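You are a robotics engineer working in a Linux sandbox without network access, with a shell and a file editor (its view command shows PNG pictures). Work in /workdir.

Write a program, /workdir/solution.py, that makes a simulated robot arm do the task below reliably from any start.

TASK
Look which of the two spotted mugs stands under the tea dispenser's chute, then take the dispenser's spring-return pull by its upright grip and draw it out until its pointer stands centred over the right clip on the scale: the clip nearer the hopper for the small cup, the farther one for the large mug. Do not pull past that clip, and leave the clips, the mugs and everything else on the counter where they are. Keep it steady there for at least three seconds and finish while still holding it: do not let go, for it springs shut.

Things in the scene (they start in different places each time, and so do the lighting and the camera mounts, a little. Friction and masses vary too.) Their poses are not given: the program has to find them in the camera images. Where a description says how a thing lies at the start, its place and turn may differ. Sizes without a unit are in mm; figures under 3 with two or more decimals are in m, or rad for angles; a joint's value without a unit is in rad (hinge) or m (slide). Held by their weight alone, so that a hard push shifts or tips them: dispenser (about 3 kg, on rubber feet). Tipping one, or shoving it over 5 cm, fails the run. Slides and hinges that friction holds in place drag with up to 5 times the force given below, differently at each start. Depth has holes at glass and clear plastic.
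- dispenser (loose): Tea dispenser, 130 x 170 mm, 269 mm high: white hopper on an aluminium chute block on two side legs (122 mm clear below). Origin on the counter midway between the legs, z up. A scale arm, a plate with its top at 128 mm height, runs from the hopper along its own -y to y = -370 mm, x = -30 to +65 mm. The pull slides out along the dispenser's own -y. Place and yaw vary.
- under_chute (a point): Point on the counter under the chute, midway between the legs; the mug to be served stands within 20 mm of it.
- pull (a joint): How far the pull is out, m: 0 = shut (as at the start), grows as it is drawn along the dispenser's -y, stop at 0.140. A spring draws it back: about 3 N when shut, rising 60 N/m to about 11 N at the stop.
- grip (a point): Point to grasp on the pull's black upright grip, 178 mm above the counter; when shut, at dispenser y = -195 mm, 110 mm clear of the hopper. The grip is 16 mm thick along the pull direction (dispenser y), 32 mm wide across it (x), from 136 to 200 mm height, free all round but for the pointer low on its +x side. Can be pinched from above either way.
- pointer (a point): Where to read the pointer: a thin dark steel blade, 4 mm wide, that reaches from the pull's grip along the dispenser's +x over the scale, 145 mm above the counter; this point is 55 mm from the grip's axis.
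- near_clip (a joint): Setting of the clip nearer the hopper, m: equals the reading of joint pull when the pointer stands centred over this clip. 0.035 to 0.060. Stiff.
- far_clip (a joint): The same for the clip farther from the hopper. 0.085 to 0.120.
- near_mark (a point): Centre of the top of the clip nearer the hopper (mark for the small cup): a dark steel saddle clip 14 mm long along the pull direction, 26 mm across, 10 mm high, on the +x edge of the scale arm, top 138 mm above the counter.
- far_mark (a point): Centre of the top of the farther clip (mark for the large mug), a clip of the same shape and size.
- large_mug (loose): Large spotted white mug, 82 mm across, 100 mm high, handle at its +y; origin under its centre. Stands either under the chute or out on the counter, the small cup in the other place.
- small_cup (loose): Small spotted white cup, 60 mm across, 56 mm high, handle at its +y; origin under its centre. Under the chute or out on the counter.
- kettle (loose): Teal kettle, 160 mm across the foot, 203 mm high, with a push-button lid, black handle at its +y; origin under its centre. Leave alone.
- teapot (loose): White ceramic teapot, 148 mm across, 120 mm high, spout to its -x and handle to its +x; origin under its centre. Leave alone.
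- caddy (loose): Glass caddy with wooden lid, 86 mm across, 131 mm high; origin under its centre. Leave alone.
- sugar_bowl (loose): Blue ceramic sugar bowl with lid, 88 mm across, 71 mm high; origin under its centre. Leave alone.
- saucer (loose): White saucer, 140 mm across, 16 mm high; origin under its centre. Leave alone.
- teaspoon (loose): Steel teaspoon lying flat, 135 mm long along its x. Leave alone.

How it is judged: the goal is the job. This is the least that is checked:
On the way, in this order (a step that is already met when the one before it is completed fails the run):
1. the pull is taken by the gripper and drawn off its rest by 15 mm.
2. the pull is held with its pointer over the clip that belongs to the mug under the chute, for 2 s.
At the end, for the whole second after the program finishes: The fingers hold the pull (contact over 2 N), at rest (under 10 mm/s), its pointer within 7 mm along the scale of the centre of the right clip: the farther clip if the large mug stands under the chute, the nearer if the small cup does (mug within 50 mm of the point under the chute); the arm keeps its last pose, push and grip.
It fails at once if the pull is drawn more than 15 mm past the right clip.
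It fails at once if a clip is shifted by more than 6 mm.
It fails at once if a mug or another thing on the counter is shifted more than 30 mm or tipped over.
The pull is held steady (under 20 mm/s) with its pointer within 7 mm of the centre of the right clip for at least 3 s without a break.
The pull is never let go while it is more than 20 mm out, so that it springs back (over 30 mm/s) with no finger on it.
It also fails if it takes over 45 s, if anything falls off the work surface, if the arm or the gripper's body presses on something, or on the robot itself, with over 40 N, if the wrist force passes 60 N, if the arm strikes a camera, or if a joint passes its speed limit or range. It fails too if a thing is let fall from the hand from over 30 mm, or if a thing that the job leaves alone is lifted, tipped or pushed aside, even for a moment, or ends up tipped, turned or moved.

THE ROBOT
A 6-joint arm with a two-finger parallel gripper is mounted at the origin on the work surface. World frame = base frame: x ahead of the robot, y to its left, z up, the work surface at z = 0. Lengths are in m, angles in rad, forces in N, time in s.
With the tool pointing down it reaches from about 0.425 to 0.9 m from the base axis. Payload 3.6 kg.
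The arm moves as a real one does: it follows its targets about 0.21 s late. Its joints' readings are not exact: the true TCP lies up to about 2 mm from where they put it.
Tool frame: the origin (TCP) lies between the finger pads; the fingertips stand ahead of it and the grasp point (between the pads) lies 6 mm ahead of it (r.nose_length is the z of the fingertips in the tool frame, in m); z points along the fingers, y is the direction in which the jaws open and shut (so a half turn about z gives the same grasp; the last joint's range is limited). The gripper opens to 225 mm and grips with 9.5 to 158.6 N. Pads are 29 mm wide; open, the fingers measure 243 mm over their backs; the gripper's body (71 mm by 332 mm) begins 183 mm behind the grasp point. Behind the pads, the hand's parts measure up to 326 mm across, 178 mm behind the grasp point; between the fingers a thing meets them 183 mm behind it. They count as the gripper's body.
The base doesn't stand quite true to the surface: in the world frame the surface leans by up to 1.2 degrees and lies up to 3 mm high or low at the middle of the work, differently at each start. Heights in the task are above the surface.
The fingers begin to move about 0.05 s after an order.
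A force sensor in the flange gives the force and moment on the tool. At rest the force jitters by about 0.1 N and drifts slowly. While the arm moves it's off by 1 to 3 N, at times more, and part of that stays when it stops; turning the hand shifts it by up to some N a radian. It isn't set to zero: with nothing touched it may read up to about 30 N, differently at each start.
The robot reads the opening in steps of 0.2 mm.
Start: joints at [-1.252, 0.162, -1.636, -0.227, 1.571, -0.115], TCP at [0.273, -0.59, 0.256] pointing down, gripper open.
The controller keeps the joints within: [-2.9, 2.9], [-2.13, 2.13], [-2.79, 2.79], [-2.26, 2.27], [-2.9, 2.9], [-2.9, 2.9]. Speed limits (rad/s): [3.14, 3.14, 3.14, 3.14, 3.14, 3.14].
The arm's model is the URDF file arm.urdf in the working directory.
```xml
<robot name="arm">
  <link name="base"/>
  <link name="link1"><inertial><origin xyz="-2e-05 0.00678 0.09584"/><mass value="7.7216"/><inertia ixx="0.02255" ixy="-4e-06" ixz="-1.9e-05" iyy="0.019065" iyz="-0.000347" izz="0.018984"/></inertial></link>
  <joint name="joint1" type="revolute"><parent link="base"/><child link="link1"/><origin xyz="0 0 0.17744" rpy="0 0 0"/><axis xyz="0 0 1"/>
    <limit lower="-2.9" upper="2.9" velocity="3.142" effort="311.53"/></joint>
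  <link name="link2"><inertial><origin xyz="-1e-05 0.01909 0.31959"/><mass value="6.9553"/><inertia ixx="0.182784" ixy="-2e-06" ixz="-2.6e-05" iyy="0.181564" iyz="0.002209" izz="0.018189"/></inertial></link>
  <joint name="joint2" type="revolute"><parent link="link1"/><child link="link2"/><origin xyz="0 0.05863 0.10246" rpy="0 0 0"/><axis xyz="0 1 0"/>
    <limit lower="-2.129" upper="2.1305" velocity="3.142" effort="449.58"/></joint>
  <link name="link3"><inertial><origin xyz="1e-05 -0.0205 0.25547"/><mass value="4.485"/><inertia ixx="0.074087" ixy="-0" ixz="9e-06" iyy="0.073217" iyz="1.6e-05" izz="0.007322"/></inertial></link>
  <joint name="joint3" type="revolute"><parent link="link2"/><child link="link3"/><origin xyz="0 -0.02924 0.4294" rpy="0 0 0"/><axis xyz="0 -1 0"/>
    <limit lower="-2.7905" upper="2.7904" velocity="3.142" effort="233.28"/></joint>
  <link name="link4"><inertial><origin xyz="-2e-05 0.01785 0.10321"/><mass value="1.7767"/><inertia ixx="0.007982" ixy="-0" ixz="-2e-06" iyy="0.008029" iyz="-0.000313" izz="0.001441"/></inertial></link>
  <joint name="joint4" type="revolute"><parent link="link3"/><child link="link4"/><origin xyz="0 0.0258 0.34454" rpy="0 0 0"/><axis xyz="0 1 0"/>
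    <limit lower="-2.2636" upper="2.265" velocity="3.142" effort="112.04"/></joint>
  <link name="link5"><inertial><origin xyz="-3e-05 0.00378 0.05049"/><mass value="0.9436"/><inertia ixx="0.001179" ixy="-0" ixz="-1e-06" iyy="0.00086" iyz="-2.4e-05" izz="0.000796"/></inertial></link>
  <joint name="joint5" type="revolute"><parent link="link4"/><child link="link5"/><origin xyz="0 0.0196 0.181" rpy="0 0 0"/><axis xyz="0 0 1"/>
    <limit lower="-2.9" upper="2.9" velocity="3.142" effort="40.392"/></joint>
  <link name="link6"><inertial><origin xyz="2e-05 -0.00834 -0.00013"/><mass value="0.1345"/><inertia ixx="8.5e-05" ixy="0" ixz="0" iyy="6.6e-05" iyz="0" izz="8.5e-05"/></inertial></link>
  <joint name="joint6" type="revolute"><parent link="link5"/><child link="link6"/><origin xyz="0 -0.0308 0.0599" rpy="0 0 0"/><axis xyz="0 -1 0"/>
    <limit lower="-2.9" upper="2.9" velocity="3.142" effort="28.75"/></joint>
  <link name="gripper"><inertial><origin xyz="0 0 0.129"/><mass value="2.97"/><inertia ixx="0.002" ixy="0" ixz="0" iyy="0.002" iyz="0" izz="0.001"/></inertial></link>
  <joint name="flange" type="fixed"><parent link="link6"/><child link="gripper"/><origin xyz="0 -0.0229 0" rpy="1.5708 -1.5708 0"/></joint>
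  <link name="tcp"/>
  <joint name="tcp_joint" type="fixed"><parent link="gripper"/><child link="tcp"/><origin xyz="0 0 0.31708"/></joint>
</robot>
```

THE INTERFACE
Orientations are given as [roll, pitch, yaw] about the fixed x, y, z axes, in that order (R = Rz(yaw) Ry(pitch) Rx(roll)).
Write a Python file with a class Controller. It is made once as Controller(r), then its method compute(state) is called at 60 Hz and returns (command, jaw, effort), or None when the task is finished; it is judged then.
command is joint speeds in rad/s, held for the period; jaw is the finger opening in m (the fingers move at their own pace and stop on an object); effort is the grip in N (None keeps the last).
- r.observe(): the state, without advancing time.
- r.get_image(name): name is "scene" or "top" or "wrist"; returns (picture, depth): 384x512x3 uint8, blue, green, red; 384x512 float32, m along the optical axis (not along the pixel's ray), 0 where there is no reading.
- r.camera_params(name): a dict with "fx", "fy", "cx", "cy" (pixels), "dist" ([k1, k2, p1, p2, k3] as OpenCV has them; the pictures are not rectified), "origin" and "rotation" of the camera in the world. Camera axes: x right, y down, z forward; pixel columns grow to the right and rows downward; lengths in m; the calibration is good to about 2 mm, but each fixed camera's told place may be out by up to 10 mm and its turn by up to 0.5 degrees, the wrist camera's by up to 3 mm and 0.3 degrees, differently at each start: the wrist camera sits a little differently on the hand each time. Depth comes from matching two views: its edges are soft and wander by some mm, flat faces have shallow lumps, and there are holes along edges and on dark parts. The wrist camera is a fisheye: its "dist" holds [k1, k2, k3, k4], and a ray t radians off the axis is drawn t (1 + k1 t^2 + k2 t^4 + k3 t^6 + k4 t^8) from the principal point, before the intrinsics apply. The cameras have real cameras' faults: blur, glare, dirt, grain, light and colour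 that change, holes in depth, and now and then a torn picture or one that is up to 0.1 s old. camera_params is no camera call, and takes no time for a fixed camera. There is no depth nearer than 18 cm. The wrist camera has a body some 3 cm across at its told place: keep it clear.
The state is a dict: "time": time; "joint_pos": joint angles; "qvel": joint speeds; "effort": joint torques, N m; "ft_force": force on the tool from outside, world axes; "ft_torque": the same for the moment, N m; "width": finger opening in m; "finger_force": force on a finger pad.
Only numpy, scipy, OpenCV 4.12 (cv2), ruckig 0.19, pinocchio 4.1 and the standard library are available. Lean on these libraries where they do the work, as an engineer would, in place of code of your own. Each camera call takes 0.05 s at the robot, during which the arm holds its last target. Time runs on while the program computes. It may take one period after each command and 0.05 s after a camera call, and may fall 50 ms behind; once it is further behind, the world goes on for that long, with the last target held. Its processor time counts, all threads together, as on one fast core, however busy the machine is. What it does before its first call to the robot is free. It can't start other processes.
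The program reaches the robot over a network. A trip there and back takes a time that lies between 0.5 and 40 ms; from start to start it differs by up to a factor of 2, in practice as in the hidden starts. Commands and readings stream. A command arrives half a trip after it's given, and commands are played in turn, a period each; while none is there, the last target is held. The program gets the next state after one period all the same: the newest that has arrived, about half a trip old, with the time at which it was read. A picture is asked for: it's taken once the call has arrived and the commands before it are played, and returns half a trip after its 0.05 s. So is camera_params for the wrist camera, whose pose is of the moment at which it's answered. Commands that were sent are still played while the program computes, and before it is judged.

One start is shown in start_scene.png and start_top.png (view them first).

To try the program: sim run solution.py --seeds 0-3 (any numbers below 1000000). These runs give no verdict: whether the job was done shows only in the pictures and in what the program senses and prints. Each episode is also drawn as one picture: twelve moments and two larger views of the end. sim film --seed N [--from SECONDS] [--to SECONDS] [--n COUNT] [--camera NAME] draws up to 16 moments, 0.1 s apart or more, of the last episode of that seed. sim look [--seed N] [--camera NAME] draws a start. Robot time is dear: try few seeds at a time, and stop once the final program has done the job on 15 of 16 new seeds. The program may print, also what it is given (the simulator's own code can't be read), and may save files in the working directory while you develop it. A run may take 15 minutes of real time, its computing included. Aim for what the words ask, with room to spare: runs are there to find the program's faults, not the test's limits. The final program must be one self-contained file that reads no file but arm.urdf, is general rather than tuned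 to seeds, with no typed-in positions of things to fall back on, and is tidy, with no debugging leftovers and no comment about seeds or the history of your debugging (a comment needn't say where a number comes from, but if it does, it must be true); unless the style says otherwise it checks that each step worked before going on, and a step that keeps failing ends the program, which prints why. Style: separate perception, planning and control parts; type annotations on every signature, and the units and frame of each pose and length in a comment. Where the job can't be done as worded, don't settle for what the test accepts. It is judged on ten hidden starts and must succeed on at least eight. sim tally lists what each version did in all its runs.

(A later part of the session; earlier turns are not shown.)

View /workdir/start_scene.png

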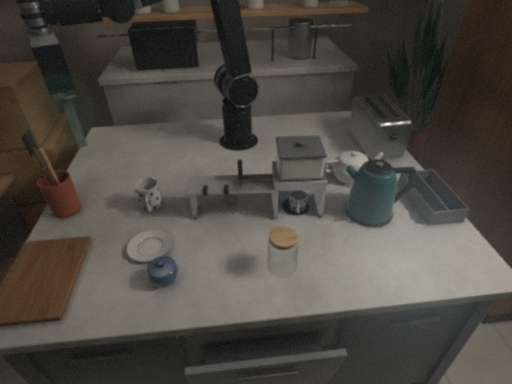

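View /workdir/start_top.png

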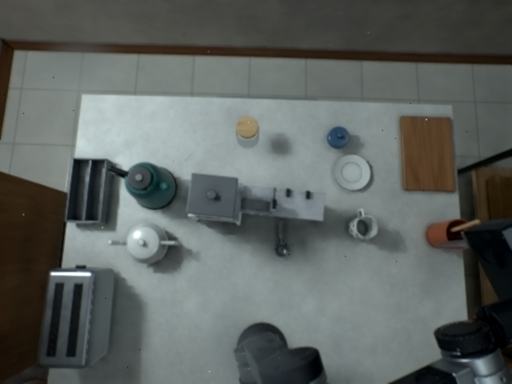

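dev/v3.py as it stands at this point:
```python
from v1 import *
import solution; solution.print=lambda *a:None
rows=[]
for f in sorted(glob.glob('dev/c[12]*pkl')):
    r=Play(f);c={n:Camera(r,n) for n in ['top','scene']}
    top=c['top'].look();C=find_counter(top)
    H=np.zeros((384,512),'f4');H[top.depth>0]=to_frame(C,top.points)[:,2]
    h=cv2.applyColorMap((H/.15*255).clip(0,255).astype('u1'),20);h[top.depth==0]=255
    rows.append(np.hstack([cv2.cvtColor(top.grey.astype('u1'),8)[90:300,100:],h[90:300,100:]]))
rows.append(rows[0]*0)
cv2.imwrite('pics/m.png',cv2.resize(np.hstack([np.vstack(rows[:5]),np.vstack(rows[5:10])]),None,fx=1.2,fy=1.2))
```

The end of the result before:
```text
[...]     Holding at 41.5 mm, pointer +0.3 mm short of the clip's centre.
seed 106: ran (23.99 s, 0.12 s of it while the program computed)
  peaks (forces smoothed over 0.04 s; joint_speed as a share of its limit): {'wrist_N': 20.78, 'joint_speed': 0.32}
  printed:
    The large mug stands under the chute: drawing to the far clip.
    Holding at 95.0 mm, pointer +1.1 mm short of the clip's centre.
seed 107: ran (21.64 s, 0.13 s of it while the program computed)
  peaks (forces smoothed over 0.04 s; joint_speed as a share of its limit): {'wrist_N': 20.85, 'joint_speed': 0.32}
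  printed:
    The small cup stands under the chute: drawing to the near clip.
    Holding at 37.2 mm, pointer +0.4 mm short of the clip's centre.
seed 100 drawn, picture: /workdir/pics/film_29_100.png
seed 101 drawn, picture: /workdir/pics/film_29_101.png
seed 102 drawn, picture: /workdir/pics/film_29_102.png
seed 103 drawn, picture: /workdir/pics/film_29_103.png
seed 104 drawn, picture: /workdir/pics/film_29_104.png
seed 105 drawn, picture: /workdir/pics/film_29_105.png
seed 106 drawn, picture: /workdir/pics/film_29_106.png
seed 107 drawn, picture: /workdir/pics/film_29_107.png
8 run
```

```bash
cd /workdir; sim run solution.py --seeds 108-115 | grep -v drawn; python - <<'E'
import cv2,glob,numpy as np
for k,rng in enumerate((range(100,108),range(108,116))):
    T=[]
    for s in rng:
        im=cv2.imread(sorted(glob.glob(f'pics/film_*_{s}.png'))[-1])
        a=cv2.resize(im[40:170,30:290],(390,195));b=cv2.resize(im[490:620,930:1190],(390,195))
        w=cv2.resize(im[815:960,230:480],(672,390))
        t=np.hstack([np.vstack([a,b]),w[:,40:620]]);cv2.putText(t,str(s),(400,30),0,1,(0,0,255),2);T.append(t)
    cv2.imwrite(f'pics/end{k}.png',np.vstack([np.hstack(T[i:i+2]) for i in range(0,8,2)]))
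E
```

View /workdir/pics/end0.png

View /workdir/pics/end1.png

```text
seed 108: ran (21.62 s, 0.12 s of it while the program computed)
  peaks (forces smoothed over 0.04 s; joint_speed as a share of its limit): {'wrist_N': 25.73, 'joint_speed': 0.32}
  printed:
    The small cup stands under the chute: drawing to the near clip.
    Holding at 37.7 mm, pointer +0.8 mm short of the clip's centre.
seed 109: ran (27.17 s, 0.13 s of it while the program computed)
  peaks (forces smoothed over 0.04 s; joint_speed as a share of its limit): {'wrist_N': 27.83, 'joint_speed': 0.32}
  printed:
    The large mug stands under the chute: drawing to the far clip.
    Holding at 110.7 mm, pointer +0.8 mm short of the clip's centre.
seed 110: ran (26.12 s, 0.23 s of it while the program computed)
  peaks (forces smoothed over 0.04 s; joint_speed as a share of its limit): {'wrist_N': 18.9, 'joint_speed': 0.32}
  printed:
    The large mug stands under the chute: drawing to the far clip.
    Holding at 100.2 mm, pointer +0.3 mm short of the clip's centre.
seed 111: ran (24.23 s, 0.23 s of it while the program computed)
  peaks (forces smoothed over 0.04 s; joint_speed as a share of its limit): {'wrist_N': 20.56, 'joint_speed': 0.32}
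  printed:
    The large mug stands under the chute: drawing to the far clip.
    Holding at 98.5 mm, pointer +0.4 mm short of the clip's centre.
seed 112: ran (24.47 s, 0.23 s of it while the program computed)
  peaks (forces smoothed over 0.04 s; joint_speed as a share of its limit): {'wrist_N': 21.94, 'joint_speed': 0.32}
  printed:
    The large mug stands under the chute: drawing to the far clip.
    Holding at 100.5 mm, pointer +0.4 mm short of the clip's centre.
seed 113: ran (21.8 s, 0.12 s of it while the program computed)
  peaks (forces smoothed over 0.04 s; joint_speed as a share of its limit): {'wrist_N': 20.84, 'joint_speed': 0.32}
  printed:
    The small cup stands under the chute: drawing to the near clip.
    Holding at 38.7 mm, pointer +1.2 mm short of the clip's centre.
seed 114: ran (25.72 s, 0.17 s of it while the program computed)
  peaks (forces smoothed over 0.04 s; joint_speed as a share of its limit): {'wrist_N': 21.8, 'joint_speed': 0.32}
  printed:
    The large mug stands under the chute: drawing to the far clip.
    Holding at 94.5 mm, pointer +0.9 mm short of the clip's centre.
seed 115: ran (21.74 s, 0.13 s of it while the program computed)
  peaks (forces smoothed over 0.04 s; joint_speed as a share of its limit): {'wrist_N': 20.15, 'joint_speed': 0.32}
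  printed:
    The small cup stands under the chute: drawing to the near clip.
    Holding at 37.0 mm, pointer +1.2 mm short of the clip's centre.
8 run
```

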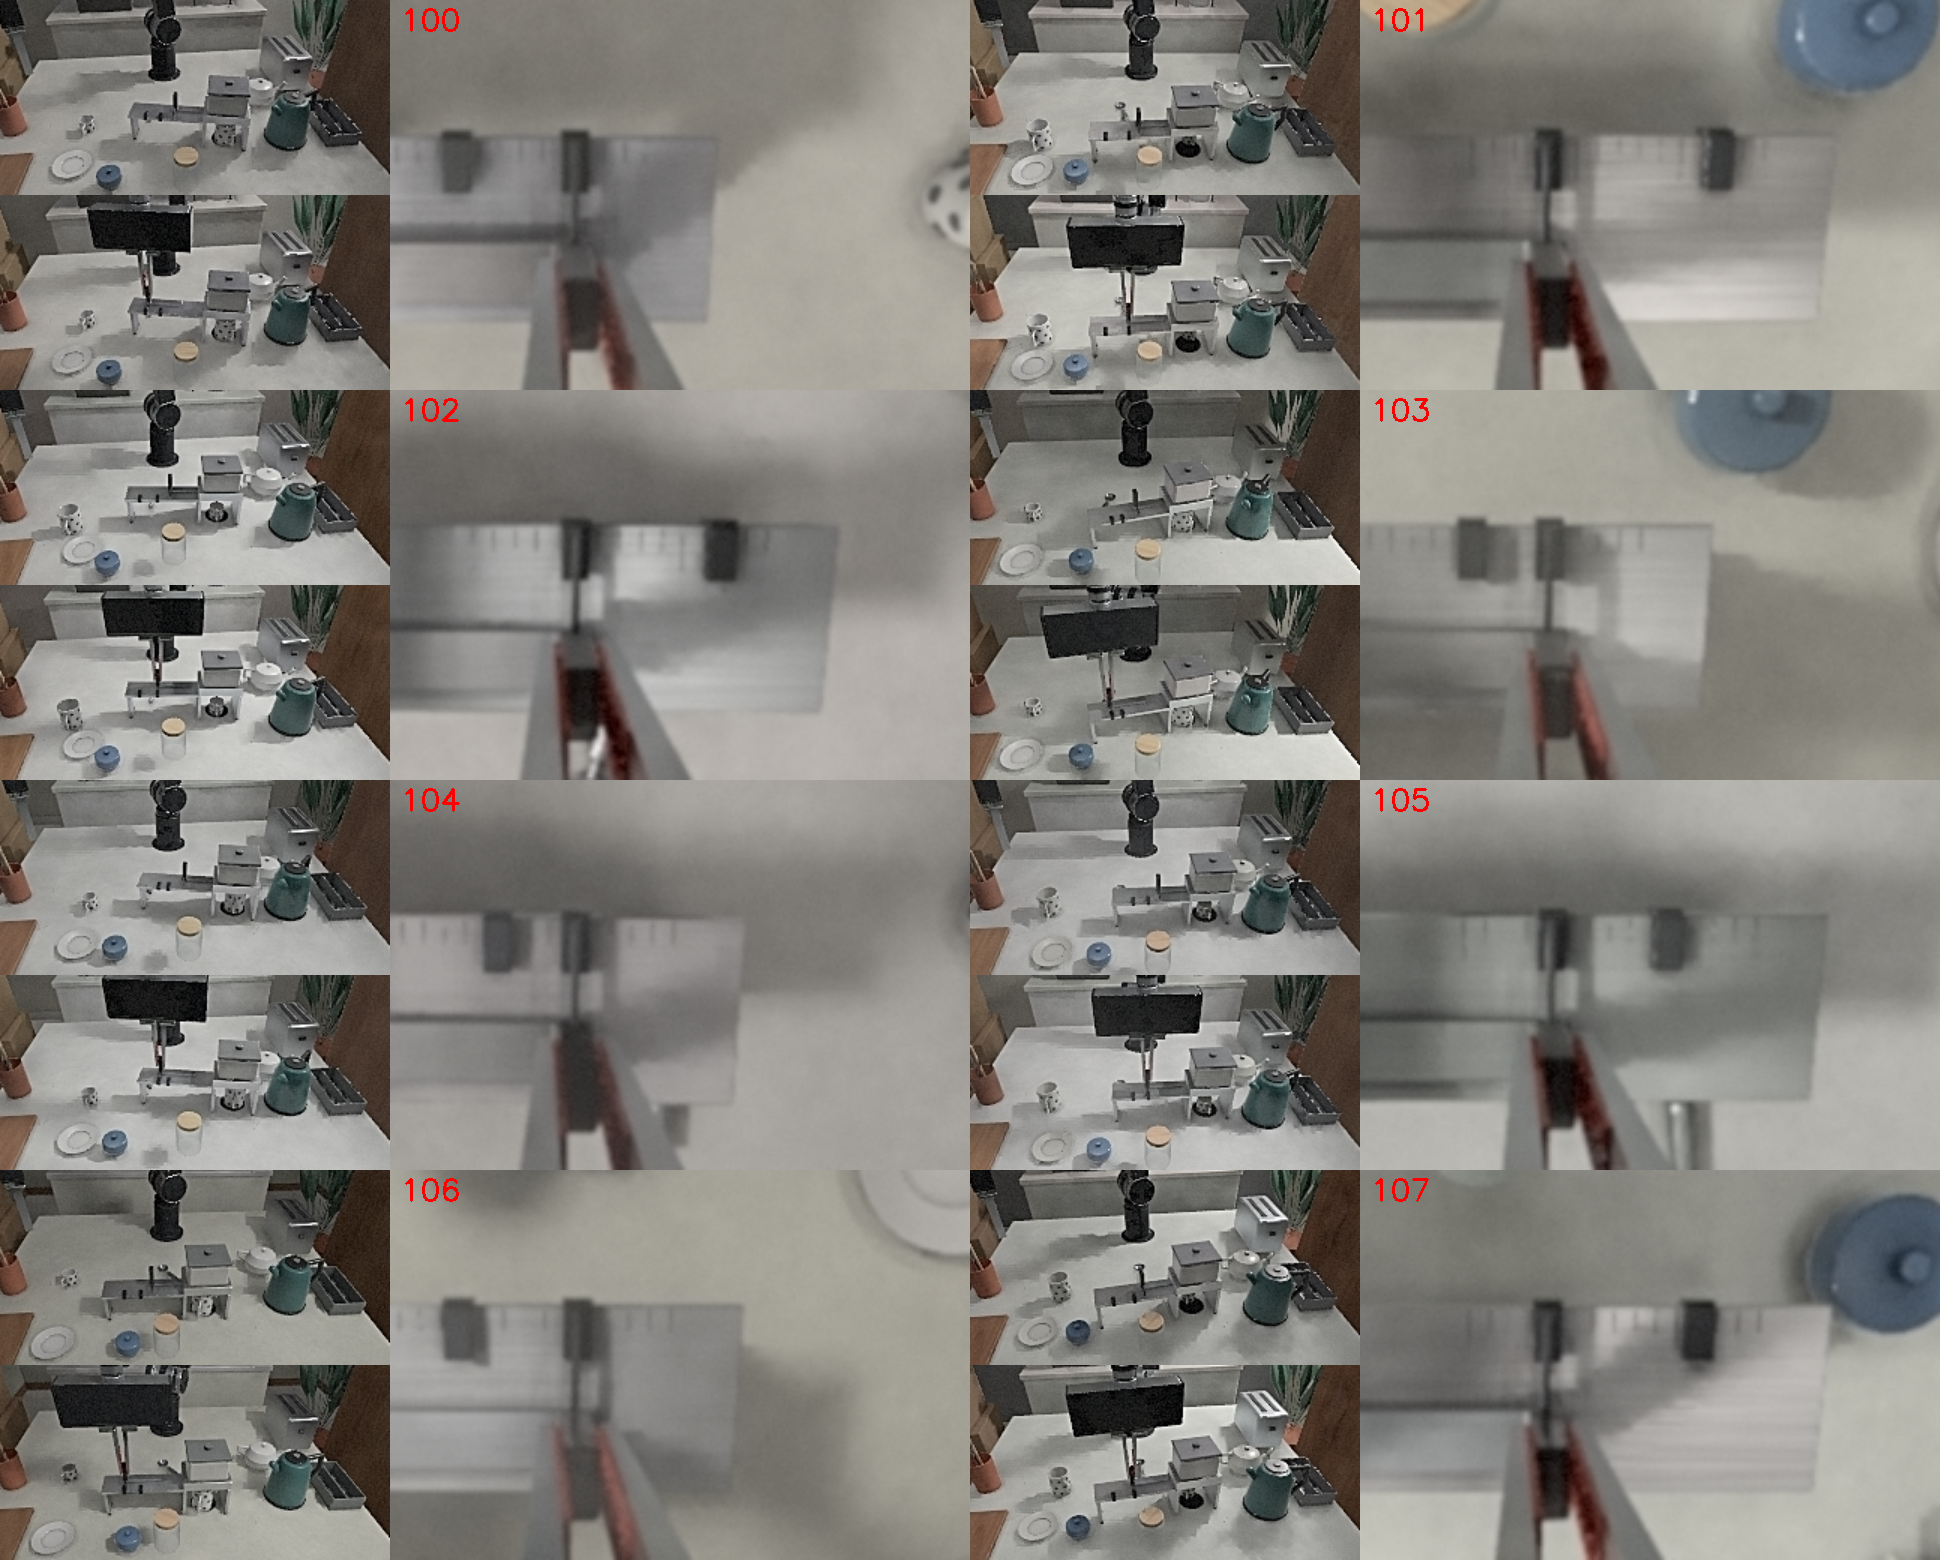

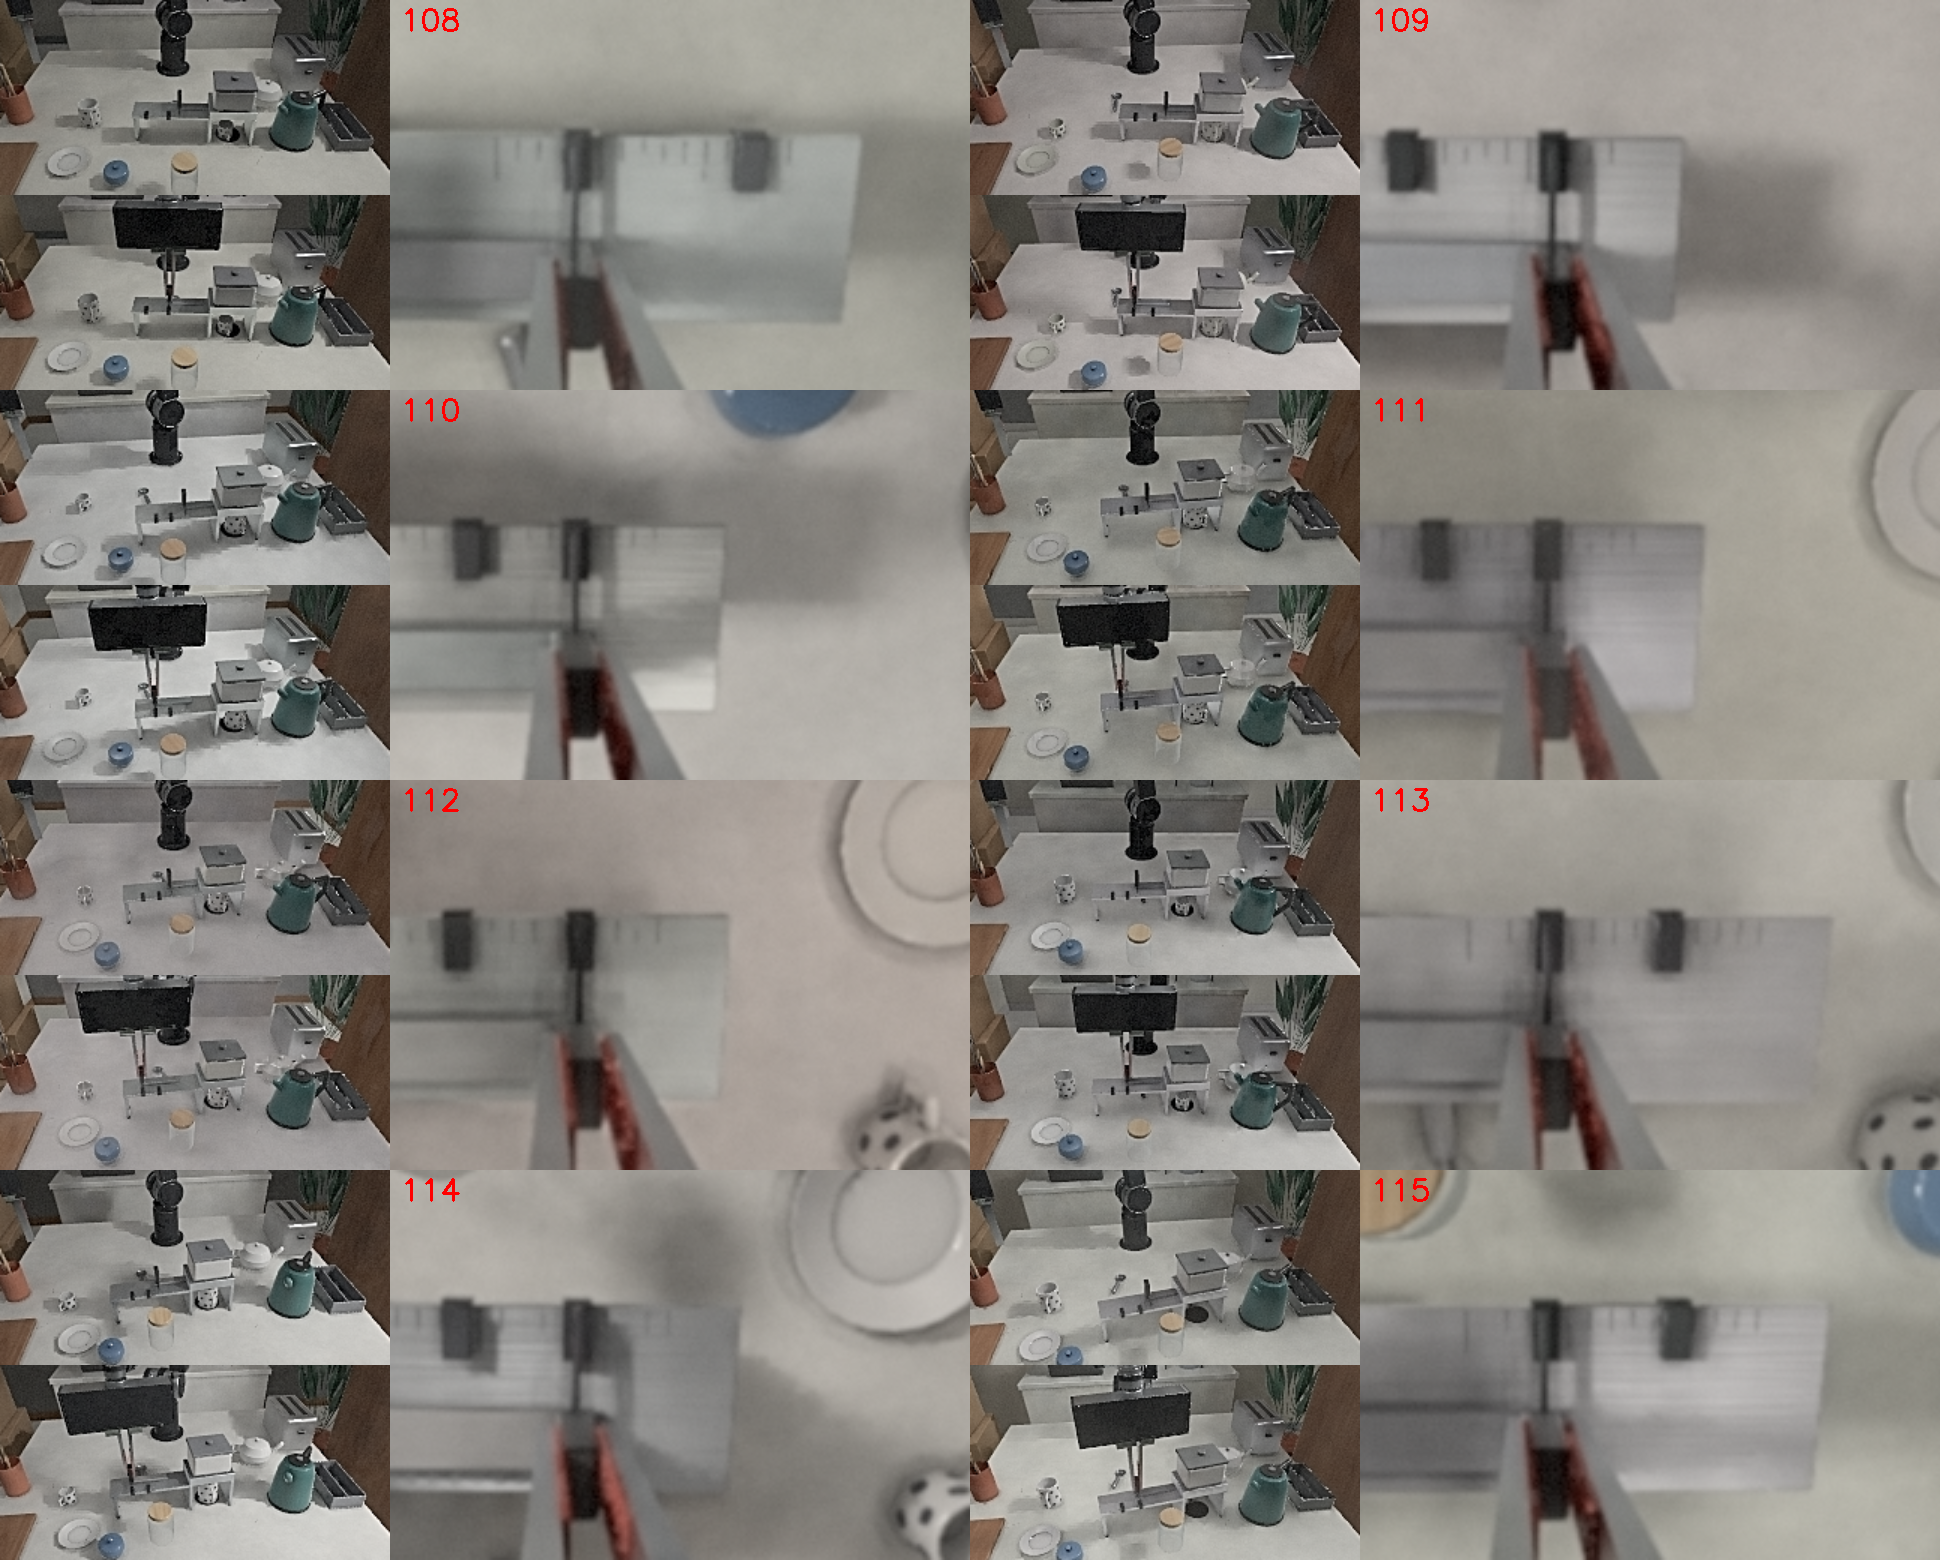

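```bash
cd /workdir; for s in 115 7 107; do sim look --seed $s --camera top; cp pics/look_$s*.png /tmp/ 2>/dev/null; done; ls pics | grep look; python - <<'E'
import cv2,glob,os,numpy as np
T=[cv2.resize(cv2.imread(max(glob.glob(f'pics/look_{s}[._]*'),key=os.path.getmtime))[110:280,130:330],None,fx=3,fy=3,interpolation=2) for s in (115,7,107)]
cv2.imwrite('pics/m.png',np.hstack([cv2.normalize(t,None,0,255,cv2.NORM_MINMAX) for t in T]))
E
sim tally | tail -20; awk 'length>120' solution.py; python -m pyflakes solution.py 2>&1 | head; sed -n '/^class Controller/,$p' solution.py
```

View /workdir/pics/m.png

```text
picture: /workdir/pics/look_7.png
picture: /workdir/pics/look_8.png
picture: /workdir/pics/look_9.png
look_1.png
look_2.png
look_3.png
look_4.png
look_5.png
look_6.png
look_7.png
look_8.png
look_9.png
version 1, dev/cap0.py: 1 runs, on seeds 1; peak wrist force 0 N, highest fall 0 mm, largest shift of a thing to be left alone 0 mm
version 2, dev/run1.py: 3 runs, on seeds 0-2; peak wrist force 5 N, highest fall 0 mm, largest shift of a thing to be left alone 0 mm
version 3, dev/cap2.py: 6 runs, on seeds 6-11; peak wrist force 0 N, highest fall 0 mm, largest shift of a thing to be left alone 0 mm
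version 4, dev/run2.py: 4 runs, on seeds 6-9; peak wrist force 52 N, highest fall 0 mm, largest shift of a thing to be left alone 2 mm
version 5, dev/run2.py: 3 runs, on seeds 6-8; peak wrist force 30 N, highest fall 0 mm, largest shift of a thing to be left alone 2 mm
version 6, dev/run2.py: 4 runs, on seeds 0-2,7; peak wrist force 29 N, highest fall 0 mm, largest shift of a thing to be left alone 0 mm
version 7, solution.py as it stands: 16 runs, on seeds 100-115; peak wrist force 28 N, highest fall 0 mm, largest shift of a thing to be left alone 7 mm
class Controller:
    """Runs the job as a sequence of steps, each yielding one command a period."""

    def __init__(self, r: Any) -> None:
        self.planner = Planner()
        self.top, self.scene, self.wrist = (Camera(r, name) for name in ("top", "scene", "wrist"))
        self.state: State = r.observe()
        self.target = np.array(self.state["joint_pos"])  # rad, where the commands so far lead
        self.jaw = JAW_OPEN
        self.free_force = np.zeros(3)  # N, world axes: the wrist's reading just before the fingers close
        self.give = np.zeros(3)  # m, dispenser frame: how far the hand has given way across the slide
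        self.job = self.run()

    def compute(self, state: State) -> Optional[Command]:
        self.state = state
        try:
            return next(self.job, None)
        except Failure as failure:
            print(f"Stopped: {failure}")
            return None

    def run(self) -> Step:
        dispenser, mug = yield from self.perceive(lambda: survey(self.top.look(), self.scene.look()))
        clip = CLIP_FOR[mug]
        print(f"The {mug} stands under the chute: drawing to the {clip.name}.")
        yield from self.travel(hand_pose(dispenser, GRASP_LEAD, LOOK_HEIGHTS[0]))
        dispenser, setting = yield from self.take_grip(dispenser, clip)
        gap = yield from self.draw_and_hold(dispenser, clip, setting)
        print(f"Holding at {1000 * setting:.1f} mm, pointer {1000 * gap:+.1f} mm short of the clip's centre.")

    def travel(self, goal: pin.SE3) -> Step:
        """Rise, swing across the counter and stop over a world pose (m)."""
        start, end = self.planner.pose(self.target), goal.copy()
        start.translation[2] = end.translation[2] = TRAVEL_Z
        yield from self.follow(self.planner.line(self.target, start, 0.25))
        yield from self.follow(self.planner.swing(self.target, end))

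    def take_grip(self, dispenser: pin.SE3, clip: Mark) -> Step:
        """Measure the scale and pinch the grip. Returns the dispenser's world pose and the setting (m)."""

        def measure() -> tuple[pin.SE3, float]:
            view = self.wrist.look()
            frame = locate_shut_pull(view, dispenser)
            return frame, read_setting(view, frame, clip)

        for _ in range(2):
            for height in LOOK_HEIGHTS:
                if not (yield from self.move(hand_pose(dispenser, GRASP_LEAD, height), 0.15, FREE_FORCE)):
                    raise Failure("the hand met something above the dispenser")
                dispenser, setting = yield from self.perceive(measure)
            if (yield from self.move(hand_pose(dispenser, GRASP_LEAD), 0.06, FREE_FORCE)):
                self.free_force = np.array(self.state["ft_force"])
                yield from self.set_jaw(0.0)
                if self.holding():
                    return dispenser, setting
                yield from self.set_jaw(JAW_OPEN)
            rise = shifted(0.0, 0.0, LOOK_HEIGHTS[1] - GRIP_Z) * self.planner.pose(self.target)
            yield from self.move(rise, 0.1, np.inf)
        raise Failure("could not take hold of the grip")

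    def draw_and_hold(self, dispenser: pin.SE3, clip: Mark, setting: float) -> Step:
        """Bring the pointer over the clip and keep it there. Returns the gap (m) that is left."""
        drawn = GRASP_LEAD  # m, the hand's travel along the dispenser's -y

        def measure() -> float:
            return read_gap(self.wrist.look(), dispenser, clip, setting, drawn)

        gap = yield from self.perceive(measure)
        start, drawn = drawn, drawn + gap - STOP_SHORT
        yield from self.draw(dispenser, start, drawn, DRAW_SPEED)
        gap = yield from self.perceive(measure)
        for _ in range(2):
            for _ in range(TRIES):
                if abs(gap) <= CENTRED:
                    break
                start, drawn = drawn, drawn + TRIM_SHARE * gap
                if drawn > setting + 0.012:
                    raise Failure("the pointer does not follow the hand")
                yield from self.draw(dispenser, start, drawn, TRIM_SPEED)
                gap = yield from self.perceive(measure)
            yield from self.wait(HOLD_TIME)
            gap = yield from self.perceive(measure)
            if abs(gap) <= STILL_CENTRED and self.holding():
                return gap
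        raise Failure(f"the pointer does not stay over the {clip.name} ({1000 * gap:+.1f} mm)")

    def draw(self, dispenser: pin.SE3, start: float, end: float, speed: float) -> Step:
        """Move the hand from one travel to another (m along the dispenser's -y) at a speed (m/s).

        Arm and slide are both stiff, so the hand gives way to any force across the slide.
        """
        travels = [float(at[0]) for at in profile(np.array([start]), np.array([end]), speed, speed)]
        for drawn in travels + [end] * round(SETTLE_TIME / PERIOD):
            force = (self.state["ft_force"] - self.free_force) @ dispenser.rotation  # N, dispenser frame
            if abs(force[1]) > JAM_FORCE or np.linalg.norm(force) > DRAW_FORCE:
                raise Failure("the pull is jammed")
            across = (force - np.clip(force, -FORCE_NOISE, FORCE_NOISE)) * [1.0, 0.0, 1.0]
            self.give = np.clip(self.give + GIVE_RATE * across * PERIOD, -GIVE_LIMIT, GIVE_LIMIT)
            goal = hand_pose(dispenser * shifted(*self.give), drawn)
            yield from self.follow([self.planner.solve(goal, self.target)])
        if not self.holding():
            raise Failure("the grip slipped out of the fingers")

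    def holding(self) -> bool:
        return abs(self.state["width"] - GRIP_THICKNESS) < 0.005 and self.state["finger_force"] > 5.0

    def perceive(self, measure: Callable[[], Any]) -> Step:
        """Take a measurement, with fresh pictures if it fails."""
        for _ in range(TRIES - 1):
            try:
                return measure()
            except Failure:
                yield from self.wait(0.2)
        return measure()

    def move(self, goal: pin.SE3, speed: float, force_limit: float) -> Step:
        """Go straight to a world pose (m) and settle. Returns False if a force (N) stopped it."""
        path = self.planner.line(self.target, goal, speed)
        before = np.array(self.state["ft_force"])
        for command in self.follow(path + path[-1:] * round(SETTLE_TIME / PERIOD)):
            yield command
            if np.linalg.norm(self.state["ft_force"] - before) > force_limit:
                return False
        return True

    def set_jaw(self, opening: float) -> Step:
        """Bring the fingers gently to an opening (m), or on to what is between them."""
        for jaw in np.linspace(self.jaw, opening, round(abs(opening - self.jaw) / JAW_SPEED / PERIOD) + 2):
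            self.jaw = float(jaw)
            yield from self.wait(PERIOD)
        yield from self.wait(0.3)

    def wait(self, duration: float) -> Step:
        yield from self.follow([self.target] * round(duration / PERIOD))

    def follow(self, path: list[Array]) -> Step:
        """Play joint angles (rad), one set a period."""
        for q in path:
            speeds, self.target = (q - self.target) / PERIOD, q
            yield speeds, self.jaw, GRIP_FORCE
Traceback (most recent call last):
  File "<stdin>", line 2, in <module>
ValueError: max() iterable argument is empty
```

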